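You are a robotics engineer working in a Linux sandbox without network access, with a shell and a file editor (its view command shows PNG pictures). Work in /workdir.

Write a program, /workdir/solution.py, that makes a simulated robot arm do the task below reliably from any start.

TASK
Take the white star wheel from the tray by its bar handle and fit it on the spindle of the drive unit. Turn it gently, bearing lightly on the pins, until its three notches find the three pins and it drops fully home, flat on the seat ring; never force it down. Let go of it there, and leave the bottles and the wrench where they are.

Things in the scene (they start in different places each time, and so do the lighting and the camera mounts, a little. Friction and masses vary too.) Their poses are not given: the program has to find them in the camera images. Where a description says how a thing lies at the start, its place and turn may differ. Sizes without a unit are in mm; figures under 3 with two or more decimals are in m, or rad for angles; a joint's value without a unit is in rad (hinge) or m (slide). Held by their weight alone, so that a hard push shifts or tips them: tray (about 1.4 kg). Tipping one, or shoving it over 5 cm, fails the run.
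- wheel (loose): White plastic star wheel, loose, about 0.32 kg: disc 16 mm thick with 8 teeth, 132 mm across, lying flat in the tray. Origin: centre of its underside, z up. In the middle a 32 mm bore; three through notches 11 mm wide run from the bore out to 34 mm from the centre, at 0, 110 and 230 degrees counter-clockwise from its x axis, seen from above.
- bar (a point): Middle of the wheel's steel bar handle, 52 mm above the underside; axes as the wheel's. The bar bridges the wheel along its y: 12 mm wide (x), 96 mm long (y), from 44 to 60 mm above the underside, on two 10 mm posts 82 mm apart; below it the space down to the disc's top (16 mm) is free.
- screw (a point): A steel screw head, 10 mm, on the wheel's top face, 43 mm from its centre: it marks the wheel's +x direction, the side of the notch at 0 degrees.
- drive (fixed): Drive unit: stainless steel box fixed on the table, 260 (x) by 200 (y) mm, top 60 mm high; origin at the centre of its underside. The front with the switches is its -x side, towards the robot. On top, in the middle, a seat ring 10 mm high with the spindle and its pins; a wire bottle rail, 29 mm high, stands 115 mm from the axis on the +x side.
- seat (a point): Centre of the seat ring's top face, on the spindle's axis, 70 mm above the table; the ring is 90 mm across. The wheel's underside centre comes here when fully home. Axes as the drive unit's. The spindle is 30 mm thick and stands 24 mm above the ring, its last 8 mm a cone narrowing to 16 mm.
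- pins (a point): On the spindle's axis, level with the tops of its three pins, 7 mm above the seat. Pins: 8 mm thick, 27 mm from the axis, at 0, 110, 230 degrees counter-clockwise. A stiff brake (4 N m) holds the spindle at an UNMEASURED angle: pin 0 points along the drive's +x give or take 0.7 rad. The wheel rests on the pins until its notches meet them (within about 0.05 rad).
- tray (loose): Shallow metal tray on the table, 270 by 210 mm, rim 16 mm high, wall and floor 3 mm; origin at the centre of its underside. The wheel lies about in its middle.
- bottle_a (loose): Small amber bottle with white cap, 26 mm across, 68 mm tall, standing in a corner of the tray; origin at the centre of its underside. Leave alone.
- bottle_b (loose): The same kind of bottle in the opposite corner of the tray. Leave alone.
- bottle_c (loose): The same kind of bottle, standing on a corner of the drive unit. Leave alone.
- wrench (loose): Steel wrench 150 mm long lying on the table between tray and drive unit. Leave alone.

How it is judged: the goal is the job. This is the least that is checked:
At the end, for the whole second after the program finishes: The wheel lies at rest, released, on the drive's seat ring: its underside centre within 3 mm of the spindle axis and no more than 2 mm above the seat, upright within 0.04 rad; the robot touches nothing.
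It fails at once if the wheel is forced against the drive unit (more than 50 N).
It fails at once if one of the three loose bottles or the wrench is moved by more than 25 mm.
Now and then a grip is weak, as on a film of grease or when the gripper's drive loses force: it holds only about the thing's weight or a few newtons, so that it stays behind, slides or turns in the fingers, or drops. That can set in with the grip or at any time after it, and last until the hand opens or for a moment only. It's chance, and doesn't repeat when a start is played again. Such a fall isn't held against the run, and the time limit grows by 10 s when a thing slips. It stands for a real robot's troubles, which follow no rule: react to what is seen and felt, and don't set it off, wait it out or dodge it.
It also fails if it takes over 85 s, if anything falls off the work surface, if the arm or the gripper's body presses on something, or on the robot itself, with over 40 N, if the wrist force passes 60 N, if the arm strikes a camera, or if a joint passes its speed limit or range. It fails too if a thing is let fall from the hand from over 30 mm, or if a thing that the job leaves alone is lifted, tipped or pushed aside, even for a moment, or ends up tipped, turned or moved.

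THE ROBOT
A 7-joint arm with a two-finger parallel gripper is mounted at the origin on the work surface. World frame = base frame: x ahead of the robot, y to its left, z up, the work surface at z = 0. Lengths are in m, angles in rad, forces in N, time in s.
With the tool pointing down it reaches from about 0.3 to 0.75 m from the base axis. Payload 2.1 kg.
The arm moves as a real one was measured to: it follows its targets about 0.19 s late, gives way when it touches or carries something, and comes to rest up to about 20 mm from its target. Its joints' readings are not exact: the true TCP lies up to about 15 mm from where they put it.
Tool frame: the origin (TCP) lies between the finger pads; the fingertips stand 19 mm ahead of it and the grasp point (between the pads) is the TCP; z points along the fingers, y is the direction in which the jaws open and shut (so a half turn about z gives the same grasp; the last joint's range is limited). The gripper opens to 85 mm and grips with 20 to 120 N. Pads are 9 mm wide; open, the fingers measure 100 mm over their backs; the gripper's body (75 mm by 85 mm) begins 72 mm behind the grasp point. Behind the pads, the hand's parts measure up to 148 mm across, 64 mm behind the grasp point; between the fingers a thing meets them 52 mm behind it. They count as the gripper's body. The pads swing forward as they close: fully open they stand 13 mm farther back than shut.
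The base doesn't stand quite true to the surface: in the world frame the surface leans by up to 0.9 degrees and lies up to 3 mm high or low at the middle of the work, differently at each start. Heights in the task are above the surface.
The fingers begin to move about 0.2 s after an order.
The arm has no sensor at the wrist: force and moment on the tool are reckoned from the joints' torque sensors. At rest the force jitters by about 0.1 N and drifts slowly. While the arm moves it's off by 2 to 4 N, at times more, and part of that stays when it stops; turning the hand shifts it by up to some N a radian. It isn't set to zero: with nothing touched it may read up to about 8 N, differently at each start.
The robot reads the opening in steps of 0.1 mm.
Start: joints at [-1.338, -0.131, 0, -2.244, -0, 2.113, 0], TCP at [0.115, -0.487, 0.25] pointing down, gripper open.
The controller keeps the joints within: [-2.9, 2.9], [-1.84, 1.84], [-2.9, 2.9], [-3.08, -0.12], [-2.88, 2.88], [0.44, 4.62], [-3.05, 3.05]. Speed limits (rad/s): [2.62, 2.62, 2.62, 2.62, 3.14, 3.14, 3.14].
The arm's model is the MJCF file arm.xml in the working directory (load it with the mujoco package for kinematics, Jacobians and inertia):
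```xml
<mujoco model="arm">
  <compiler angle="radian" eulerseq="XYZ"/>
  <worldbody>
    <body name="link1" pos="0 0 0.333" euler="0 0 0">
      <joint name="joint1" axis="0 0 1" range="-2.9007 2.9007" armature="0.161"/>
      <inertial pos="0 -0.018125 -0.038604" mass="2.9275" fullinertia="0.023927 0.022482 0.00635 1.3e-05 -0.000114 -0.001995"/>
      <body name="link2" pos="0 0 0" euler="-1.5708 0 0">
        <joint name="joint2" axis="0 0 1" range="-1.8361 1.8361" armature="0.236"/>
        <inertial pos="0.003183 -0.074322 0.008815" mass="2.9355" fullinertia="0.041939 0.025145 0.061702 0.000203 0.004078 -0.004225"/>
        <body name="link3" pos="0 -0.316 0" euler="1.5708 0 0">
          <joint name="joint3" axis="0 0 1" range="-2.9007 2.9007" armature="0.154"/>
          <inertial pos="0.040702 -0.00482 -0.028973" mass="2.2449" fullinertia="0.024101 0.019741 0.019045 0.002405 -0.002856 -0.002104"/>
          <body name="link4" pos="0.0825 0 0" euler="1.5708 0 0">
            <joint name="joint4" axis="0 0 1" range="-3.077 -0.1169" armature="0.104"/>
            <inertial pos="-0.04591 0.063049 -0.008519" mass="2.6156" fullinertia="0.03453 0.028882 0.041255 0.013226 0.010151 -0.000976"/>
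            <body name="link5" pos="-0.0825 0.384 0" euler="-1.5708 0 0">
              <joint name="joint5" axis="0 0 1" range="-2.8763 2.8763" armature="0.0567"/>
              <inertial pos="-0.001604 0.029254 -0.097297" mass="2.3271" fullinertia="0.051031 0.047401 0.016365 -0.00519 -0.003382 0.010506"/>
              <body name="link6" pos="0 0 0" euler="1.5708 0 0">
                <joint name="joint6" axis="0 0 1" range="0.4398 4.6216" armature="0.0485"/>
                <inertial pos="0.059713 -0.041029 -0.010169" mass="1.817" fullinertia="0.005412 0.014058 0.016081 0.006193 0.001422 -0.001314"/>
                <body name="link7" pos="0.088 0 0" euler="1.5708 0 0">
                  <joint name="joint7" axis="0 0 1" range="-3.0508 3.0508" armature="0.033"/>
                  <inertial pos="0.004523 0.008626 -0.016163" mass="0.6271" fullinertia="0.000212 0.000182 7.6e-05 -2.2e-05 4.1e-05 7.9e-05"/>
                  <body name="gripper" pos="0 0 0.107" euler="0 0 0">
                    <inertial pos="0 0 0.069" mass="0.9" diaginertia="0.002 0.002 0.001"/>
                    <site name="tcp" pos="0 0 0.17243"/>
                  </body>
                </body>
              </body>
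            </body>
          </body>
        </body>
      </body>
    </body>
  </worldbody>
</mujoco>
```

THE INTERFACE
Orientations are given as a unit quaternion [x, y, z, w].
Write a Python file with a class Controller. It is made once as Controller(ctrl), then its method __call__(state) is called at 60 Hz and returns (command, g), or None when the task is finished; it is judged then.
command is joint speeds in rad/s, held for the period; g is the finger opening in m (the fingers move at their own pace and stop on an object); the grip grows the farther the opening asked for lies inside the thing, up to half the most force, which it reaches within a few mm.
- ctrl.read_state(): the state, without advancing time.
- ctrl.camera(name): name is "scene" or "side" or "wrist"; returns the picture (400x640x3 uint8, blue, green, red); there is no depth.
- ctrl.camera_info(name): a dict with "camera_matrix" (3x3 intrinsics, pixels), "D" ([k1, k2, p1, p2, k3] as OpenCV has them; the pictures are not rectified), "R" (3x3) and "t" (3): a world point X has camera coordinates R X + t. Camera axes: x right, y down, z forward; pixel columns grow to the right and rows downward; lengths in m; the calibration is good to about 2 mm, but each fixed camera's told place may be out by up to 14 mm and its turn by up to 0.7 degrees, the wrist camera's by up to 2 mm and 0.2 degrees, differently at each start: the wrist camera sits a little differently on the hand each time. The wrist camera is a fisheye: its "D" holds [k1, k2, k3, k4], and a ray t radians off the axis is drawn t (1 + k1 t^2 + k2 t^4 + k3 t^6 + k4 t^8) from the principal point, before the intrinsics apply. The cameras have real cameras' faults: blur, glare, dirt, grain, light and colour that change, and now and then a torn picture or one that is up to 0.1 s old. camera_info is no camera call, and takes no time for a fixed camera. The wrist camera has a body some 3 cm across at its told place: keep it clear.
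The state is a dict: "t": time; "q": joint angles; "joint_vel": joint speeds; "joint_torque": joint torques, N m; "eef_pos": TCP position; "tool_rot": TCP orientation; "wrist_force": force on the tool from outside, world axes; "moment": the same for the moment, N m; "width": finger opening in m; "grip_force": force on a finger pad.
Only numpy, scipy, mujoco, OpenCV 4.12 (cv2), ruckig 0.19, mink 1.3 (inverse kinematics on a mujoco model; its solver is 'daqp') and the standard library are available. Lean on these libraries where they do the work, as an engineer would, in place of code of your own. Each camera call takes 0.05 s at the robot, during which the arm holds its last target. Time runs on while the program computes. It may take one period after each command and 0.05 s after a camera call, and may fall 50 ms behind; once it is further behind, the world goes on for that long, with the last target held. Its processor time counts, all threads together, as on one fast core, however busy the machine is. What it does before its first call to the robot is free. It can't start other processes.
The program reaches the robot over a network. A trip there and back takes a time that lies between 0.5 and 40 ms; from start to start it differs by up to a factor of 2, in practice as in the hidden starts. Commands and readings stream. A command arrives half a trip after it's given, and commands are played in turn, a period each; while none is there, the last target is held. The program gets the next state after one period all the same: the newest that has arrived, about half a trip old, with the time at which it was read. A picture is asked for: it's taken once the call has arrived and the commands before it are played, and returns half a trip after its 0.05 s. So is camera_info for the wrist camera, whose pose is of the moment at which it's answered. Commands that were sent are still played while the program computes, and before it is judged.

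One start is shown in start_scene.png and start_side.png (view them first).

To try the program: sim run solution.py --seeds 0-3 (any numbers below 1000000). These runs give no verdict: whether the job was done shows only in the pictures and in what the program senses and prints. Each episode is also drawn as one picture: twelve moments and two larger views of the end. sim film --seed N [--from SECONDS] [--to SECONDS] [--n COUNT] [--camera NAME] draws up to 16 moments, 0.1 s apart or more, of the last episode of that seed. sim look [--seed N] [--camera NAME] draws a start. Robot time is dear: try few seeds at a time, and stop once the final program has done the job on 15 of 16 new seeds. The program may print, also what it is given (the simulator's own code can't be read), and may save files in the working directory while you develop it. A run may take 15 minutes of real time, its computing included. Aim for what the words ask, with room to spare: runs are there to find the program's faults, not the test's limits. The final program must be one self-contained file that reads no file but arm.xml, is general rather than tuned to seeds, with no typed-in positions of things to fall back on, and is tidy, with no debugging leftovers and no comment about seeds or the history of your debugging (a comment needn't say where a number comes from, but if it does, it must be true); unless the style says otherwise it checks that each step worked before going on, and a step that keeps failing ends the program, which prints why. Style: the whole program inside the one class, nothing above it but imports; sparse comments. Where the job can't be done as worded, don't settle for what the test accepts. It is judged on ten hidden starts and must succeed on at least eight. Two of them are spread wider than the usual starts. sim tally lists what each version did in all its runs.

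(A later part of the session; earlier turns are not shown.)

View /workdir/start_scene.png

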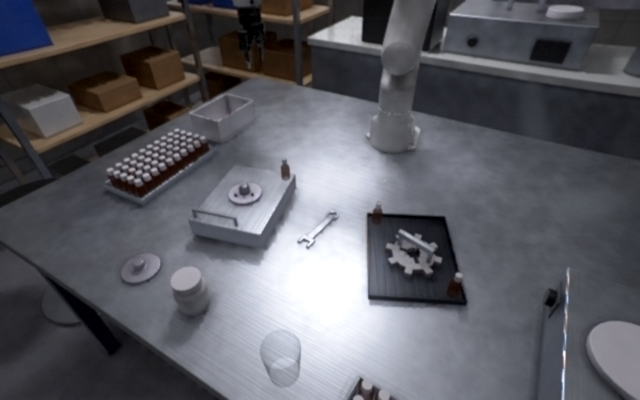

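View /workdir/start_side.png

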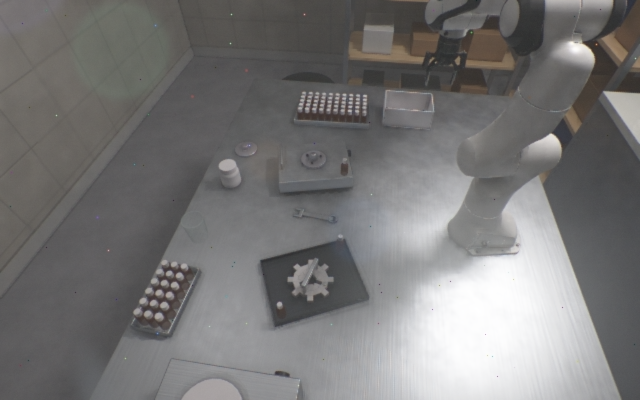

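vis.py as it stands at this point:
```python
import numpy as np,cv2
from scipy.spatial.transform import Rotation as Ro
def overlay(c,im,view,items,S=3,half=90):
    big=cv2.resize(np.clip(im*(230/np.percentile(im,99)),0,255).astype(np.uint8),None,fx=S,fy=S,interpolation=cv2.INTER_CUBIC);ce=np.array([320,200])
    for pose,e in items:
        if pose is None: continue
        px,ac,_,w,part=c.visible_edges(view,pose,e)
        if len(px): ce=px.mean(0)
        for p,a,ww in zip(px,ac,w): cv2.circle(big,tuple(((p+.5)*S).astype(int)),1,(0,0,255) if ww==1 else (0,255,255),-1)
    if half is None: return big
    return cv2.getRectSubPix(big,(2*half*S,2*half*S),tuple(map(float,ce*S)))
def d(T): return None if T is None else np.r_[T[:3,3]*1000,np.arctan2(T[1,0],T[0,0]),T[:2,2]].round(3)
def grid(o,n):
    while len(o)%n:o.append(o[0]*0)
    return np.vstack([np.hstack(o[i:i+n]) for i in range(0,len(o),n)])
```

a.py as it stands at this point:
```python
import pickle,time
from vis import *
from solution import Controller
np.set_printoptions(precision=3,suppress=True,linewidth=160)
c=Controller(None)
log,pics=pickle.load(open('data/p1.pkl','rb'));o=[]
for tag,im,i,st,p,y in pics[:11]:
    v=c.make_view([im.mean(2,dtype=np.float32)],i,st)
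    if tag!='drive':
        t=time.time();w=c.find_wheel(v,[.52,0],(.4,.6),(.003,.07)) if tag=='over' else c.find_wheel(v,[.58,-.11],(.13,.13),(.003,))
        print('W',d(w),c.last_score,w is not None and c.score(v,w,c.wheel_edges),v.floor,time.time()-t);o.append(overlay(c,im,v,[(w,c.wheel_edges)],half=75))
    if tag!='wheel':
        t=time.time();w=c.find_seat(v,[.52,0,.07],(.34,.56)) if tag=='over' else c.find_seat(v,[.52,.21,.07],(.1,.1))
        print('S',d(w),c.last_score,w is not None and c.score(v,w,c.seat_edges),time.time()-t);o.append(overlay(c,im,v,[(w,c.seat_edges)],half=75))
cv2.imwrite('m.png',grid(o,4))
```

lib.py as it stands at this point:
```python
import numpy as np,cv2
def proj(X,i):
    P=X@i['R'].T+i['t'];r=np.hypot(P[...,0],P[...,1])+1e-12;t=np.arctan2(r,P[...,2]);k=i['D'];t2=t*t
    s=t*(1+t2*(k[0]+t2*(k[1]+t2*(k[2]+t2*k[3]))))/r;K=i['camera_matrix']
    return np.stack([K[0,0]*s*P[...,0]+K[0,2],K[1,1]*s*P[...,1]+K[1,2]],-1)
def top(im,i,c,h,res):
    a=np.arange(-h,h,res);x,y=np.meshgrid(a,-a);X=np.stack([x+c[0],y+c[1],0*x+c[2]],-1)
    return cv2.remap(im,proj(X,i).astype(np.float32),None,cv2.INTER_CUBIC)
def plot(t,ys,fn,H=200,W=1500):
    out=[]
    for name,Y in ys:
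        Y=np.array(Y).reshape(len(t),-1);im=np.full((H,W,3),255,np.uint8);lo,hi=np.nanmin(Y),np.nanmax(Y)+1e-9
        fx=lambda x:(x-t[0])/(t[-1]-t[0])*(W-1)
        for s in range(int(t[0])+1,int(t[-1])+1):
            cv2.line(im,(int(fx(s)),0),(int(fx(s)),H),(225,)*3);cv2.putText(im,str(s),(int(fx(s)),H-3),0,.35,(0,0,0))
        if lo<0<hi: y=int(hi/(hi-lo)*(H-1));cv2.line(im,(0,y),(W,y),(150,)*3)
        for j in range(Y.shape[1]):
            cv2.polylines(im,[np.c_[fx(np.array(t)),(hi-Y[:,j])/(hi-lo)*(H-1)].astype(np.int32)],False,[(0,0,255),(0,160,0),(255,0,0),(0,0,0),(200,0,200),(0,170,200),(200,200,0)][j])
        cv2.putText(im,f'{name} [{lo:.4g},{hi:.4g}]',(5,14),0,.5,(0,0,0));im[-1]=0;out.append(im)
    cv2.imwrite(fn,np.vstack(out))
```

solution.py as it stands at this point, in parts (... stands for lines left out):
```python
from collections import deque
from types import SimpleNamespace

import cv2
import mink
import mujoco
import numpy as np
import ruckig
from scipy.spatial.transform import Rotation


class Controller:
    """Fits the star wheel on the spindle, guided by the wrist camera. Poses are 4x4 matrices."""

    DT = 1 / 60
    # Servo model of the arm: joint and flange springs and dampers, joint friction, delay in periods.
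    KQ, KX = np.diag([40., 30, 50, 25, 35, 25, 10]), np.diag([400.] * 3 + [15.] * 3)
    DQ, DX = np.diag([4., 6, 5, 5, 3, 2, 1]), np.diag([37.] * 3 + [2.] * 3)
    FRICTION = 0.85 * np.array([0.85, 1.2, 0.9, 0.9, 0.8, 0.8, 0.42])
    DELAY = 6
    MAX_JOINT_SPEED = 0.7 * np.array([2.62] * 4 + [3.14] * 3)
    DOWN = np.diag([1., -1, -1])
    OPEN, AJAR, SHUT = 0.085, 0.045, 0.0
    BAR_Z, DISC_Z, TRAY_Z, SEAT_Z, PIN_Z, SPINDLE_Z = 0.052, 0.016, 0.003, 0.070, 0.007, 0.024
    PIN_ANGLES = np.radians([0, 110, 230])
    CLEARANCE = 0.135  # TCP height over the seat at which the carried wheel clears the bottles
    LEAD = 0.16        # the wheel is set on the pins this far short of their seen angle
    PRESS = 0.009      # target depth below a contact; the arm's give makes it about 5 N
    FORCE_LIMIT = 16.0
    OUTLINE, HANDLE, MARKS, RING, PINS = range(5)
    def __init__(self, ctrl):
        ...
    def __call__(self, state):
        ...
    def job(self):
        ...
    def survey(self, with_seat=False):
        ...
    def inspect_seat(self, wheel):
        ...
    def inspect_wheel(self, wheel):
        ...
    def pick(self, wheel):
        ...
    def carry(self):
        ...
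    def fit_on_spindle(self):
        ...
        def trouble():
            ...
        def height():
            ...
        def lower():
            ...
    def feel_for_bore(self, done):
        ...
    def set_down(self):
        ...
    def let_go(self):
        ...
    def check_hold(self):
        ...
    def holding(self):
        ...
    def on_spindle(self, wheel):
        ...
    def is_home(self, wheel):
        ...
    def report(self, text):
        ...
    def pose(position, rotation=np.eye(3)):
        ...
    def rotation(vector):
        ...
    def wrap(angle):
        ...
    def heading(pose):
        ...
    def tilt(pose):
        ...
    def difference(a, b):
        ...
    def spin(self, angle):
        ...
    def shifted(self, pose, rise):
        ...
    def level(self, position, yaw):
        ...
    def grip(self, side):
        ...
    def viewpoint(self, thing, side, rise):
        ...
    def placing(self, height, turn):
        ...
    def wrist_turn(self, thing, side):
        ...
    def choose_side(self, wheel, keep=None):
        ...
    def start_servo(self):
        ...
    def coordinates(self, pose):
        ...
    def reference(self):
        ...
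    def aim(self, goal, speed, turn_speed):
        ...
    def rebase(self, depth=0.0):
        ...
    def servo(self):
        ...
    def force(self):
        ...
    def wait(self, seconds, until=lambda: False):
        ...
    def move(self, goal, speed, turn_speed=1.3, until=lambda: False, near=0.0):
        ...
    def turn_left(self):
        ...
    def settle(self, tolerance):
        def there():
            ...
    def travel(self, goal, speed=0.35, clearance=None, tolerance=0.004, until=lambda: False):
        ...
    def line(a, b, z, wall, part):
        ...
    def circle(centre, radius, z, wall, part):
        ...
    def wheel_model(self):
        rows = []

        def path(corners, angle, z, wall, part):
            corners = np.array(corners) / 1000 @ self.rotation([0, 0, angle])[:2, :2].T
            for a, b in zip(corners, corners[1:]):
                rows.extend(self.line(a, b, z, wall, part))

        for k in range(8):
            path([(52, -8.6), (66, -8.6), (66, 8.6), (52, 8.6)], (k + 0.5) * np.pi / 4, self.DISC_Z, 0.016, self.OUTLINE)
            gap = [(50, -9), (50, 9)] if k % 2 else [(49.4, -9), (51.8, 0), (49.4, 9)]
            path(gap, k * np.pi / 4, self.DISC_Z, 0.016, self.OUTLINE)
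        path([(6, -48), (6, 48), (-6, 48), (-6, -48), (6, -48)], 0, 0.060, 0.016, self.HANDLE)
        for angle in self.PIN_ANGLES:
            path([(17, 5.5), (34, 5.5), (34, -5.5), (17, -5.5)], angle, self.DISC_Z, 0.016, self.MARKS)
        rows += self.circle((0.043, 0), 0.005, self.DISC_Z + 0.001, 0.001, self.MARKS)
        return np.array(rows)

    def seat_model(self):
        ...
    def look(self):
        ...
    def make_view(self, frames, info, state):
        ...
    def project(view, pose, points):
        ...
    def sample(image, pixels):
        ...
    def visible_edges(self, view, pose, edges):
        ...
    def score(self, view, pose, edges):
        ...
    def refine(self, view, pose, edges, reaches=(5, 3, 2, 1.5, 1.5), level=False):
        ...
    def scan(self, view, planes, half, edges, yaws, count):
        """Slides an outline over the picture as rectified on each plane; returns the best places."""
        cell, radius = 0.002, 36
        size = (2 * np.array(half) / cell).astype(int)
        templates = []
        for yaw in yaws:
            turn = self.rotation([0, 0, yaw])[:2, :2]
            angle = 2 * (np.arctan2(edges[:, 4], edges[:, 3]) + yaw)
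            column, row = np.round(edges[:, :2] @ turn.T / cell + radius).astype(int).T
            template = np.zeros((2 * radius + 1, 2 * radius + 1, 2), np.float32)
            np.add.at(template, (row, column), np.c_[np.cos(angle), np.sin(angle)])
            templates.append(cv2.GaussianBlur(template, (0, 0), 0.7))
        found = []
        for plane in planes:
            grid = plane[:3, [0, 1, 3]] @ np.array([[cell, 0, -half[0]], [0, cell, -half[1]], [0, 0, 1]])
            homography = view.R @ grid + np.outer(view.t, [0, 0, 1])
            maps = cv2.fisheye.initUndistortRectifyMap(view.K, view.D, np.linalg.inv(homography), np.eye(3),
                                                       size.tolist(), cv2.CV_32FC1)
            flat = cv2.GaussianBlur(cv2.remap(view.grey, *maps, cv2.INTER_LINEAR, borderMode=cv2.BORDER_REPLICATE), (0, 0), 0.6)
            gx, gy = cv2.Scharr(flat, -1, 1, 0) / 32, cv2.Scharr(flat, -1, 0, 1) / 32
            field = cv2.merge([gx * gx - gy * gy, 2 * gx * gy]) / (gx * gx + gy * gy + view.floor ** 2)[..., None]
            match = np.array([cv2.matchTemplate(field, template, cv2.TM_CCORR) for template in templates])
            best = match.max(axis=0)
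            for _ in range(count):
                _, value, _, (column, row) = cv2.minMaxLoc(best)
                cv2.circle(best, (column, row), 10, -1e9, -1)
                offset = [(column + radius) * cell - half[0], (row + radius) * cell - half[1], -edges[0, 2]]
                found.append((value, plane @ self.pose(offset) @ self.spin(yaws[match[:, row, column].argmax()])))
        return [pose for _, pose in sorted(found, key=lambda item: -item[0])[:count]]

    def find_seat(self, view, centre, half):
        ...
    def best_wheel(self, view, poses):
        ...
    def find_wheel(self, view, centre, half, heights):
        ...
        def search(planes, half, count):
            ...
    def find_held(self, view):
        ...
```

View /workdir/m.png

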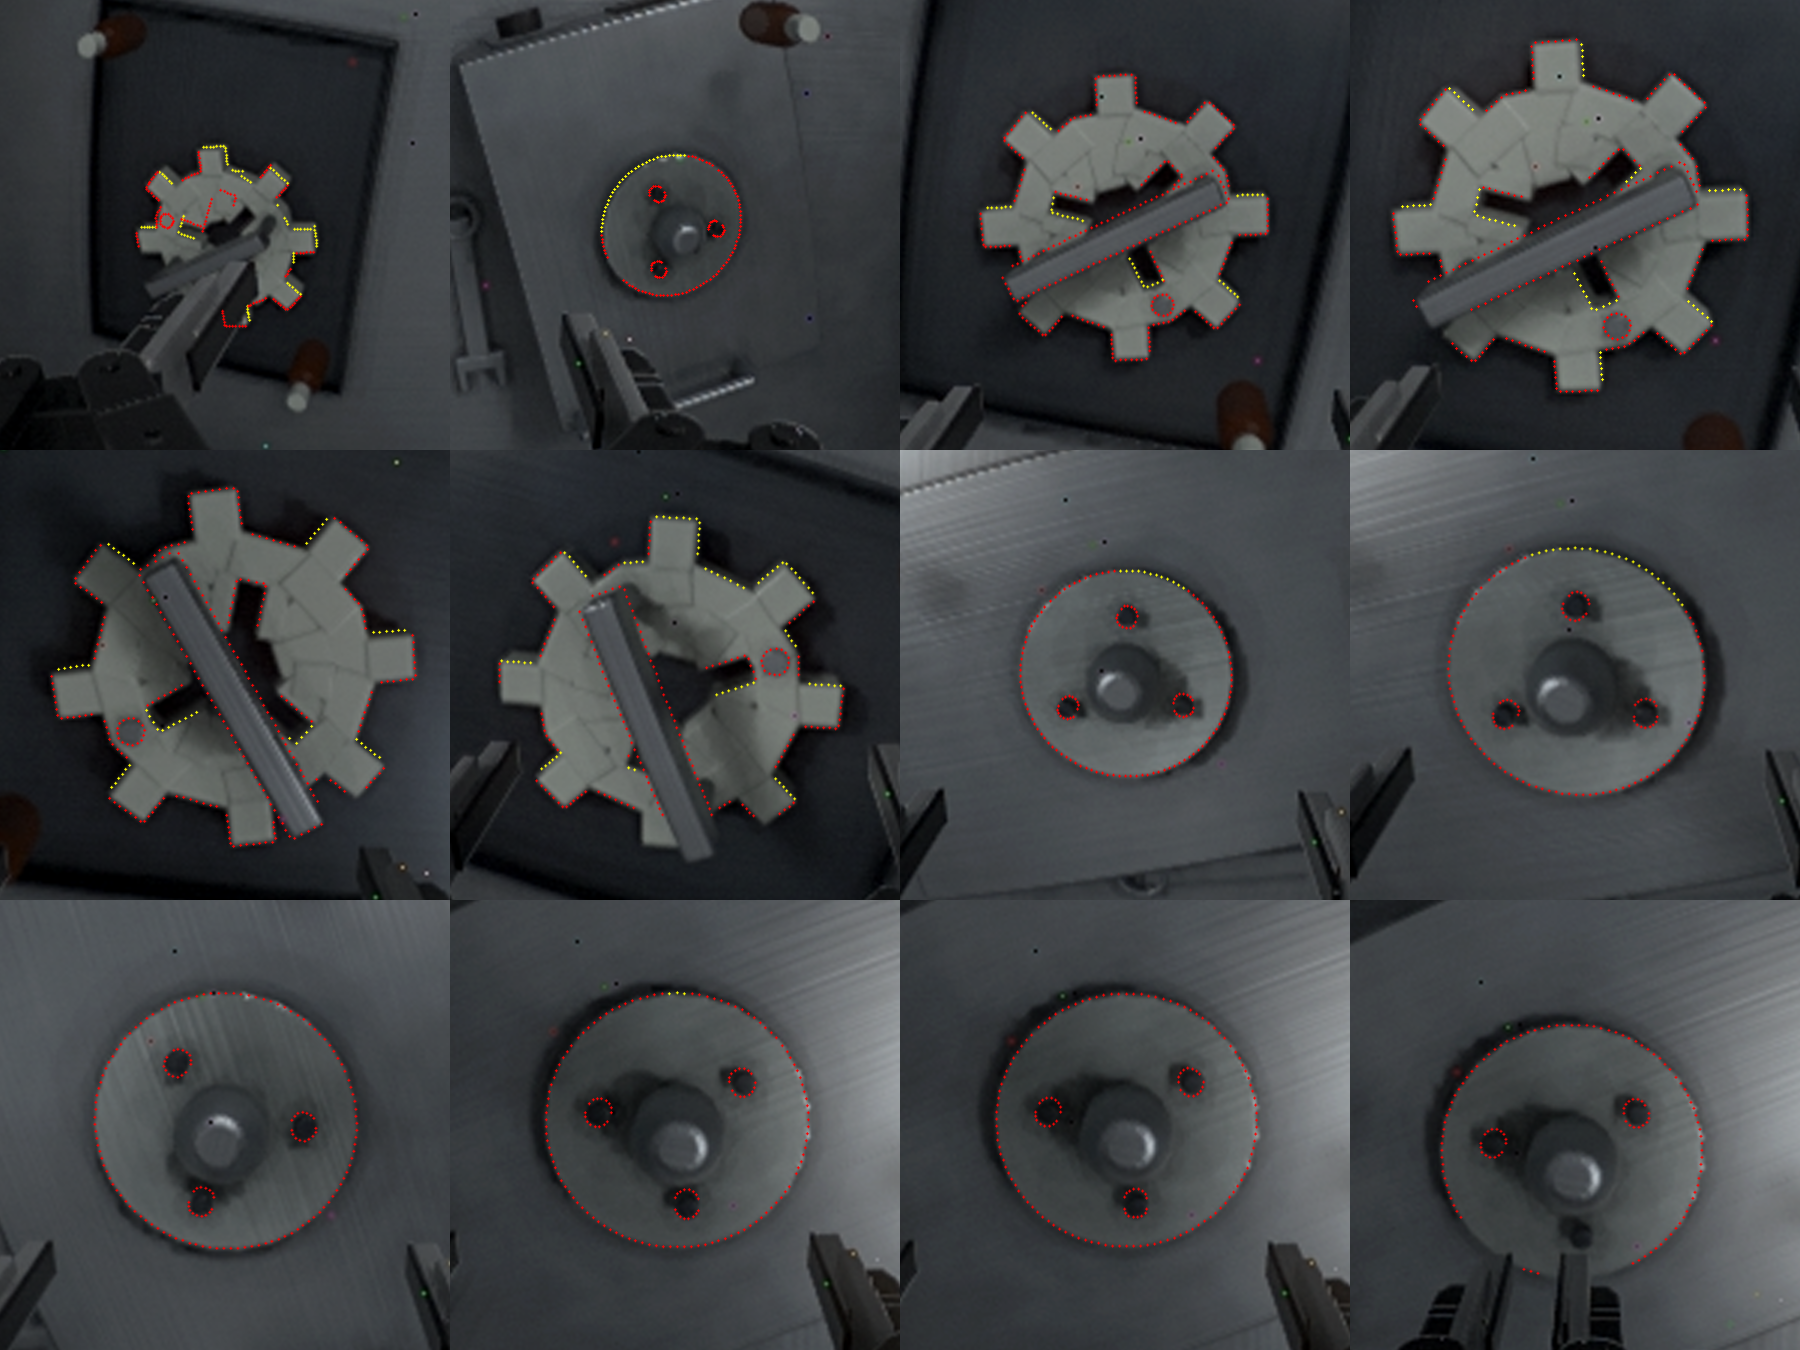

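```bash
cd /workdir; cat > a.py <<'E'
import pickle,time,cProfile
from vis import *
from solution import Controller
np.set_printoptions(precision=3,suppress=True,linewidth=160)
c=Controller(None)
log,pics=pickle.load(open('data/p1.pkl','rb'));o=[]
E=c.wheel_edges
for tag,im,i,st,p,y in pics[1:5]:
    v=c.make_view([im.mean(2,dtype=np.float32)],i,st)
    w=c.find_wheel(v,[.58,-.11],(.13,.13),(.003,))
    print(d(w),d(c.refine(v,w,E[E[:,7]!=1])))
    w=c.refine(v,w,E[E[:,7]!=1],level=True);print('   ',d(w),w[:3,:3].T@(v.eye-w[:3,3]))
    x,y=np.meshgrid(np.arange(-.065,.065,.0001),np.arange(-.02,.02,.0001));X=np.stack([y,x,0*x+.06],-1).reshape(-1,3)
    px=c.project(v,w,X)[0].reshape(*x.shape,2).astype(np.float32);a=cv2.normalize(cv2.remap(im,px,None,cv2.INTER_CUBIC),None,0,255,cv2.NORM_MINMAX)
    cv2.rectangle(a,(170,140),(1130,260),(0,0,255));o.append(a)
cv2.imwrite('m.png',np.vstack(o))
tag,im,i,st,p,y=pics[0];v=c.make_view([im.mean(2,dtype=np.float32)],i,st)
cProfile.run('c.find_wheel(v,[.52,0],(.4,.6),(.003,.07))',sort='tottime')
E
python a.py | head -30
```

View /workdir/m.png

```text
[ 567.759 -124.782    8.403    0.415   -0.041    0.037] [ 567.329 -124.668    9.246    0.413   -0.011    0.032]
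    [ 567.141 -124.288    9.82     0.416   -0.       0.001] [-0.041  0.064  0.341]
[ 566.99  -122.344    7.97     0.417   -0.027    0.028] [ 566.814 -122.317    8.351    0.416   -0.015    0.029]
    [ 566.606 -122.023    8.903    0.418   -0.001    0.001] [-0.037  0.058  0.275]
[ 567.76  -120.824    7.74     0.418   -0.002   -0.013] [ 567.772 -121.012    8.036    0.418   -0.007    0.004]
    [ 567.718 -120.961    7.973    0.418   -0.       0.   ] [-0.023 -0.046  0.275]
[ 565.446 -121.565    8.42     0.415    0.002    0.022] [ 565.548 -121.457    8.675    0.417   -0.006    0.025]
    [ 565.554 -121.031    9.249    0.415   -0.       0.001] [0.063 0.081 0.274]
         62532 function calls in 6.972 seconds

   Ordered by: internal time

   ncalls  tottime  percall  cumtime  percall filename:lineno(function)
      576    6.545    0.011    6.545    0.011 {matchTemplate}
      195    0.069    0.000    0.133    0.001 solution.py:529(visible_edges)
       55    0.063    0.001    0.247    0.004 solution.py:573(refine)
       72    0.042    0.001    0.042    0.001 {initUndistortRectifyMap}
     1282    0.037    0.000    0.037    0.000 {method 'reduce' of 'numpy.ufunc' objects}
        2    0.035    0.018    6.686    3.343 solution.py:600(scan)
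      267    0.024    0.000    0.024    0.000 {remap}
      485    0.018    0.000    0.018    0.000 {built-in method numpy._core._multiarray_umath.c_einsum}
      195    0.014    0.000    0.014    0.000 {projectPoints}
      550    0.011    0.000    0.011    0.000 solution.py:285(rotation)
      460    0.007    0.000    0.007    0.000 {built-in method numpy.array}
       88    0.006    0.000    0.006    0.000 {GaussianBlur}
      195    0.006    0.000    0.022    0.000 solution.py:518(project)
      267    0.006    0.000    0.011    0.000 _linalg.py:557(inv)
      195    0.006    0.000    0.018    0.000 numeric.py:1556(cross)
      435    0.005    0.000    0.013    0.000 _linalg.py:382(solve)
      276    0.005    0.000    0.005    0.000 {minMaxLoc}
Exception ignored on flushing sys.stdout:
BrokenPipeError: [Errno 32] Broken pipe
```

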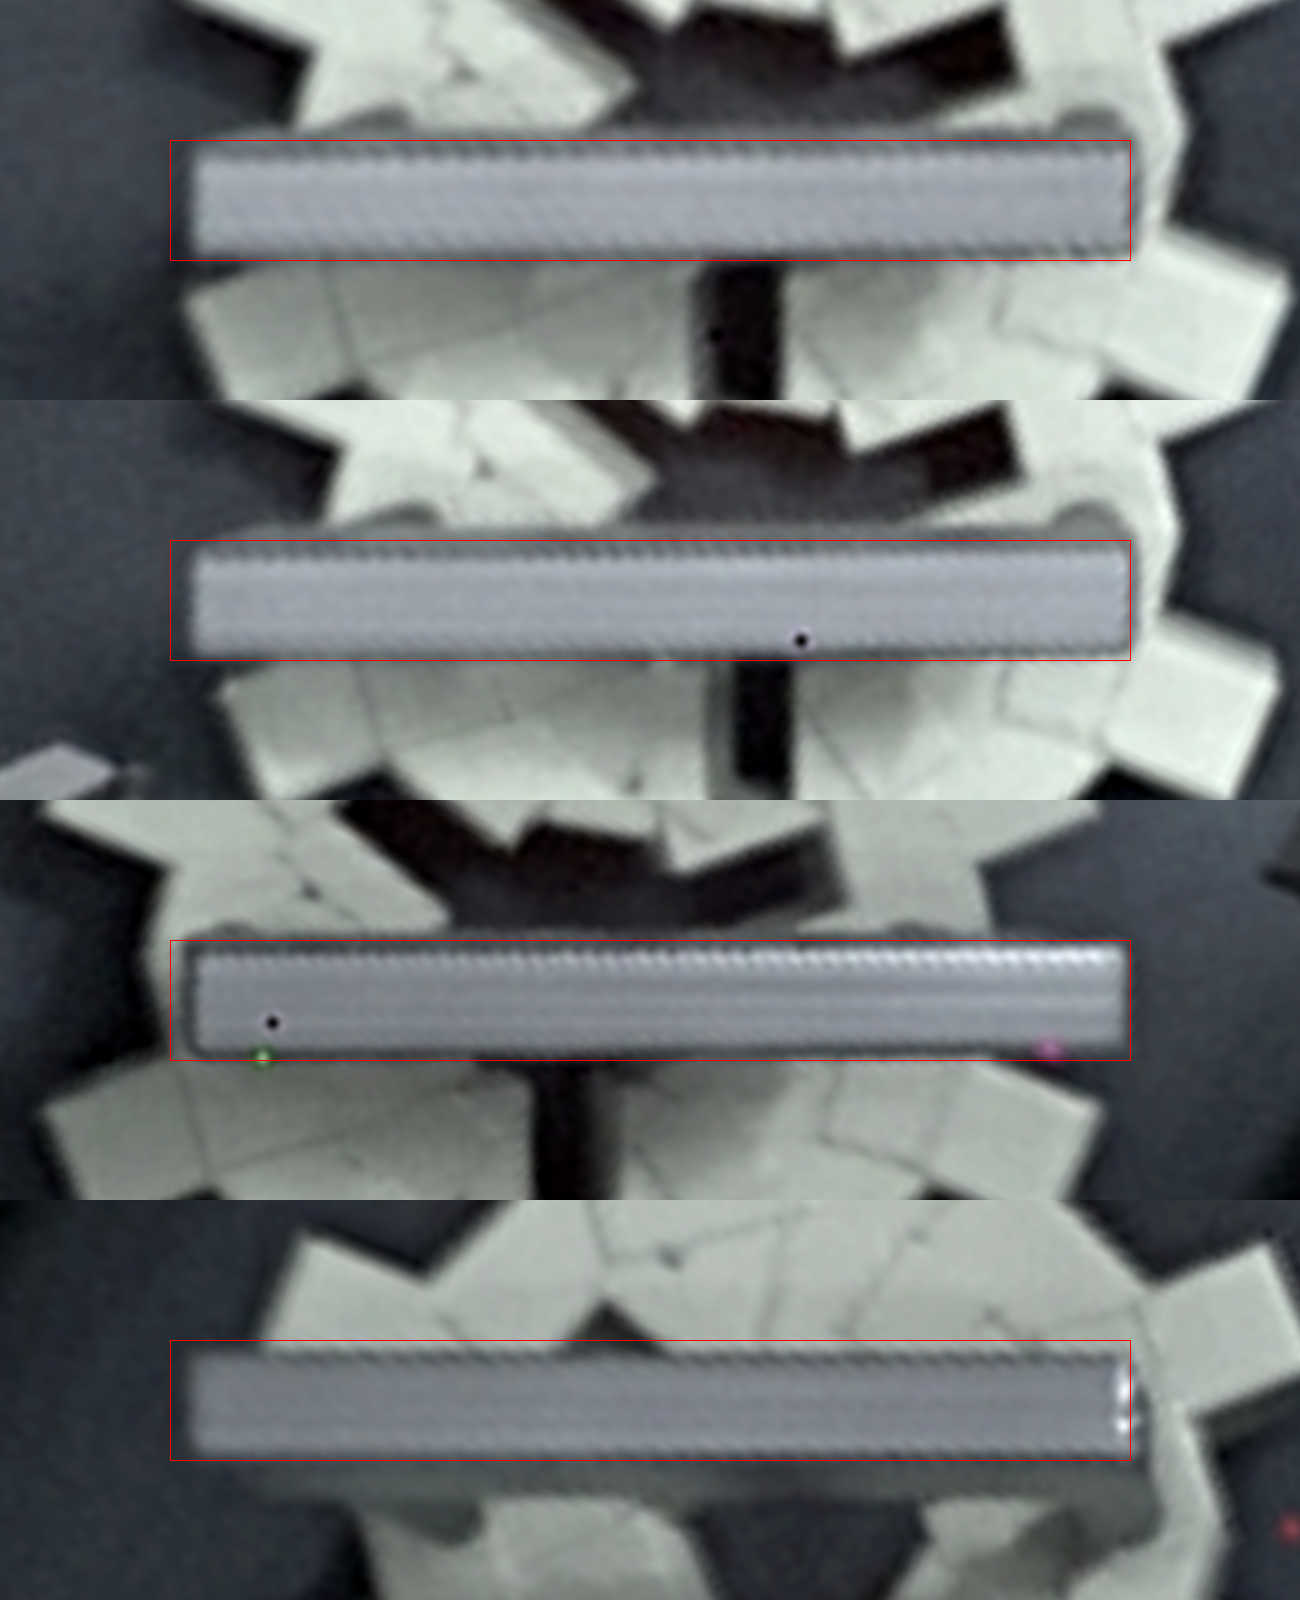

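```bash
cd /workdir; python - <<'E'
s=open('solution.py').read()
s=s.replace("import ruckig\n","import ruckig\nfrom scipy import fft\n")
s=s.replace("""        path([(6, -48), (6, 48), (-6, 48), (-6, -48), (6, -48)], 0, 0.060, 0.016, self.HANDLE)
""","""        # The bar's edges are rounded, so its outline is a little inside its nominal size.
        path(np.array([(1, -1), (1, 1), (-1, 1), (-1, -1), (1, -1)]) * [5.8, 47.6], 0, 0.0592, 0.0144, self.HANDLE)
""")
s=s.replace("""        size = (2 * np.array(half) / cell).astype(int)
""","""        size = [fft.next_fast_len(int(2 * h / cell)) for h in half]
""")
s=s.replace("""            template = np.zeros((2 * radius + 1, 2 * radius + 1, 2), np.float32)
""","""            template = np.zeros((size[1], size[0], 2), np.float32)
""")
s=s.replace("""            templates.append(cv2.GaussianBlur(template, (0, 0), 0.7))
""","""            templates.append(fft.fft2(cv2.GaussianBlur(template, (0, 0), 0.7).view(np.complex64)[..., 0]).conj())
""")
s=s.replace("size.tolist(), cv2","size, cv2")
s=s.replace("""            field = cv2.merge([gx * gx - gy * gy, 2 * gx * gy]) / (gx * gx + gy * gy + view.floor ** 2)[..., None]
            match = np.array([cv2.matchTemplate(field, template, cv2.TM_CCORR) for template in templates])
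""","""            field = fft.fft2((gx + 1j * gy) ** 2 / (gx * gx + gy * gy + view.floor ** 2))
            match = fft.ifft2(field * np.array(templates)).real[:, :-2 * radius, :-2 * radius]
""")
open('solution.py','w').write(s)
E
cat > devtail.py <<'E'

import pickle as _pk, time as _tm
_Base=Controller
class Controller(_Base):
    def __init__(s,ctrl):
        super().__init__(ctrl); s.L=[]; s.V=[]; np.set_printoptions(precision=3,suppress=True,linewidth=150)
    def make_view(s,frames,info,state):
        s.raw=(np.array(frames).round().astype(np.uint8),info,state); return super().make_view(frames,info,state)
    def rec(s,name,view,args,r,t0,edges):
        s.V.append((name,s.raw,args,r))
        f=lambda T:np.r_[T[:3,3]*1000,s.heading(T),T[:2,2]]
        x=''
        if r is not None and name=='held': x='inhand %s'%f(np.linalg.inv(view.tool@np.linalg.inv(s.grip(s.side)))@r)
        print('%5.1f'%s.raw[2]['t'],name,None if r is None else f(r),None if r is None else s.score(view,r,edges).round(2),'cpu %.2f'%(_tm.process_time()-t0),x)
        return r
    def find_seat(s,v,*a): t=_tm.process_time(); return s.rec('seat',v,a,super().find_seat(v,*a),t,s.seat_edges)
    def find_wheel(s,v,*a): t=_tm.process_time(); return s.rec('wheel',v,a,super().find_wheel(v,*a),t,s.wheel_edges)
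    def find_held(s,v): t=_tm.process_time(); return s.rec('held',v,(s.held,),super().find_held(v),t,s.wheel_edges)
    def __call__(s,st):
        r=super().__call__(st)
        s.L.append((st,s.reference(),s.tool,s.compliant,getattr(s,'seat',None),getattr(s,'held',None)))
        if len(s.L)==1: s.fn='data/r%d.pkl'%(_tm.time()*10%1e7); print(s.fn)
        if r is None or len(s.L)%900==0 and st['t']>70: _pk.dump((s.L,s.V),open(s.fn,'wb'))
        return r
E
cat > show.py <<'E'
import pickle,sys
from vis import *
from lib import plot
from solution import Controller
c=Controller(None)
L,V=pickle.load(open(sys.argv[1],'rb'));o=[]
for name,(fr,i,st),a,r in V:
    v=c.make_view(fr.astype(np.float32),i,st);im=cv2.cvtColor(fr[0],cv2.COLOR_GRAY2BGR)
    a=overlay(c,im,v,[(r,c.seat_edges if name=='seat' else c.wheel_edges)],S=2,half=115);cv2.putText(a,'%s %.1f'%(name,st['t']),(5,20),0,.6,(0,255,0));o.append(a)
cv2.imwrite('m.png',grid(o,4))
if len(sys.argv)>2: L=[l for l in L if float(sys.argv[2])<l[0]['t']<float(sys.argv[3])]
t=np.array([l[0]['t'] for l in L]);R=np.array([l[1] for l in L]);T=np.array([l[2] for l in L]);Rd=R[np.maximum(np.arange(len(R))-6,0)]
rel=np.array([np.zeros(4) if l[5] is None else np.r_[((l[2]@l[5])[:3,3]-l[4][:3,3])*1000,100*c.wrap(c.heading(l[2]@l[5])-c.heading(l[4]))] for l in L])
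plot(t,[('p',T[:,:3,3]),('err',np.clip(T[:,:3,3]-Rd[:,:3,3],-.012,.012)),('rot',np.clip(Ro.from_matrix(T[:,:3,:3]@Rd[:,:3,:3].transpose(0,2,1)).as_rotvec(),-.04,.04)),('rel',np.clip(rel,-20,35)),('F',[l[0]['wrist_force'] for l in L]),('w,grip',[(l[0]['width']*1000,l[0]['grip_force'],10*l[3]) for l in L])],'m2.png')
E
cat > go.sh <<'E'
cat solution.py devtail.py $2 > dev.py; sim run dev.py --seeds $1
E
python a.py 2>/dev/null| sed -n 1,16p; sh go.sh 1
```

```text
[ 567.6   -124.652    8.745    0.415   -0.029    0.026] [ 567.327 -124.67     9.245    0.413   -0.011    0.032]
    [ 567.142 -124.288    9.819    0.416   -0.       0.001] [-0.041  0.064  0.341]
[ 566.897 -122.276    8.166    0.416   -0.02     0.021] [ 566.814 -122.316    8.352    0.416   -0.014    0.029]
    [ 566.606 -122.023    8.903    0.418   -0.001    0.001] [-0.037  0.058  0.275]
[ 567.818 -120.98     7.973    0.417   -0.011    0.003] [ 567.772 -121.012    8.036    0.418   -0.007    0.004]
    [ 567.718 -120.961    7.972    0.418   -0.       0.   ] [-0.023 -0.046  0.275]
[ 565.552 -121.432    8.695    0.417   -0.005    0.023] [ 565.548 -121.459    8.675    0.417   -0.006    0.025]
    [ 565.553 -121.032    9.248    0.415   -0.       0.001] [0.063 0.081 0.274]
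         67760 function calls in 0.710 seconds

   Ordered by: internal time

   ncalls  tottime  percall  cumtime  percall filename:lineno(function)
      160    0.179    0.001    0.179    0.001 {built-in method scipy.fft._pocketfft.pypocketfft.c2c}
      195    0.076    0.000    0.148    0.001 solution.py:531(visible_edges)
        2    0.073    0.037    0.395    0.198 solution.py:602(scan)
seed 1: ran (25.46 s, 0.72 s of it while the program computed)
  peaks (forces smoothed over 0.04 s; joint_speed as a share of its limit): {'wrist_N': 7.45, 'joint_speed': 0.43}
  printed:
    data/r2171954.pkl
      2.5 seat [512.76  202.584  56.781  -0.317   0.      0.   ] [0.   0.   0.   0.89 0.9 ] cpu 0.77 
      2.5 wheel [ 572.633 -128.097   12.091    0.41    -0.027    0.046] [0.89 0.51 0.66 0.   0.  ] cpu 2.66 
      5.5 seat [517.014 211.212  71.156  -0.311   0.      0.   ] [0.   0.   0.   0.88 0.7 ] cpu 0.13 
      8.5 wheel [ 567.817 -118.56     8.456    0.419   -0.007   -0.004] [0.93 0.71 0.9  0.   0.  ] cpu 0.09 
     12.4 held [ 567.95  -117.1     42.411    0.418   -0.005    0.   ] [0.95 0.66 0.87 0.   0.  ] cpu 0.01 inhand [ 0.663  1.888 -1.658  0.     0.004  0.003]
     15.6 held [517.984 212.137 125.001  -0.465  -0.021  -0.064] [0.84 0.83 0.85 0.   0.  ] cpu 0.01 inhand [ 0.251  2.812 -1.226  0.005  0.014 -0.065]
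     16.8 held [517.233 212.005 103.179  -0.469  -0.001   0.004] [0.85 0.82 0.84 0.   0.  ] cpu 0.01 inhand [ 0.291  2.768 -1.228  0.006  0.012 -0.061]
     19.4 held [516.789 211.79   82.413  -0.469   0.008  -0.012] [0.87 0.68 0.84 0.   0.  ] cpu 0.02 inhand [-0.343  3.252 -1.072  0.011  0.025 -0.067]
     21.7 s: the hand sank 5.9 mm with the wheel
     24.0 wheel [517.451 209.255  73.389  -0.328  -0.024  -0.026] [0.88 0.59 0.81 0.   0.  ] cpu 0.12 
     23.8 s: the wheel is home and released
seed 1 drawn, picture: /workdir/pics/film_3_1.png
1 run
```

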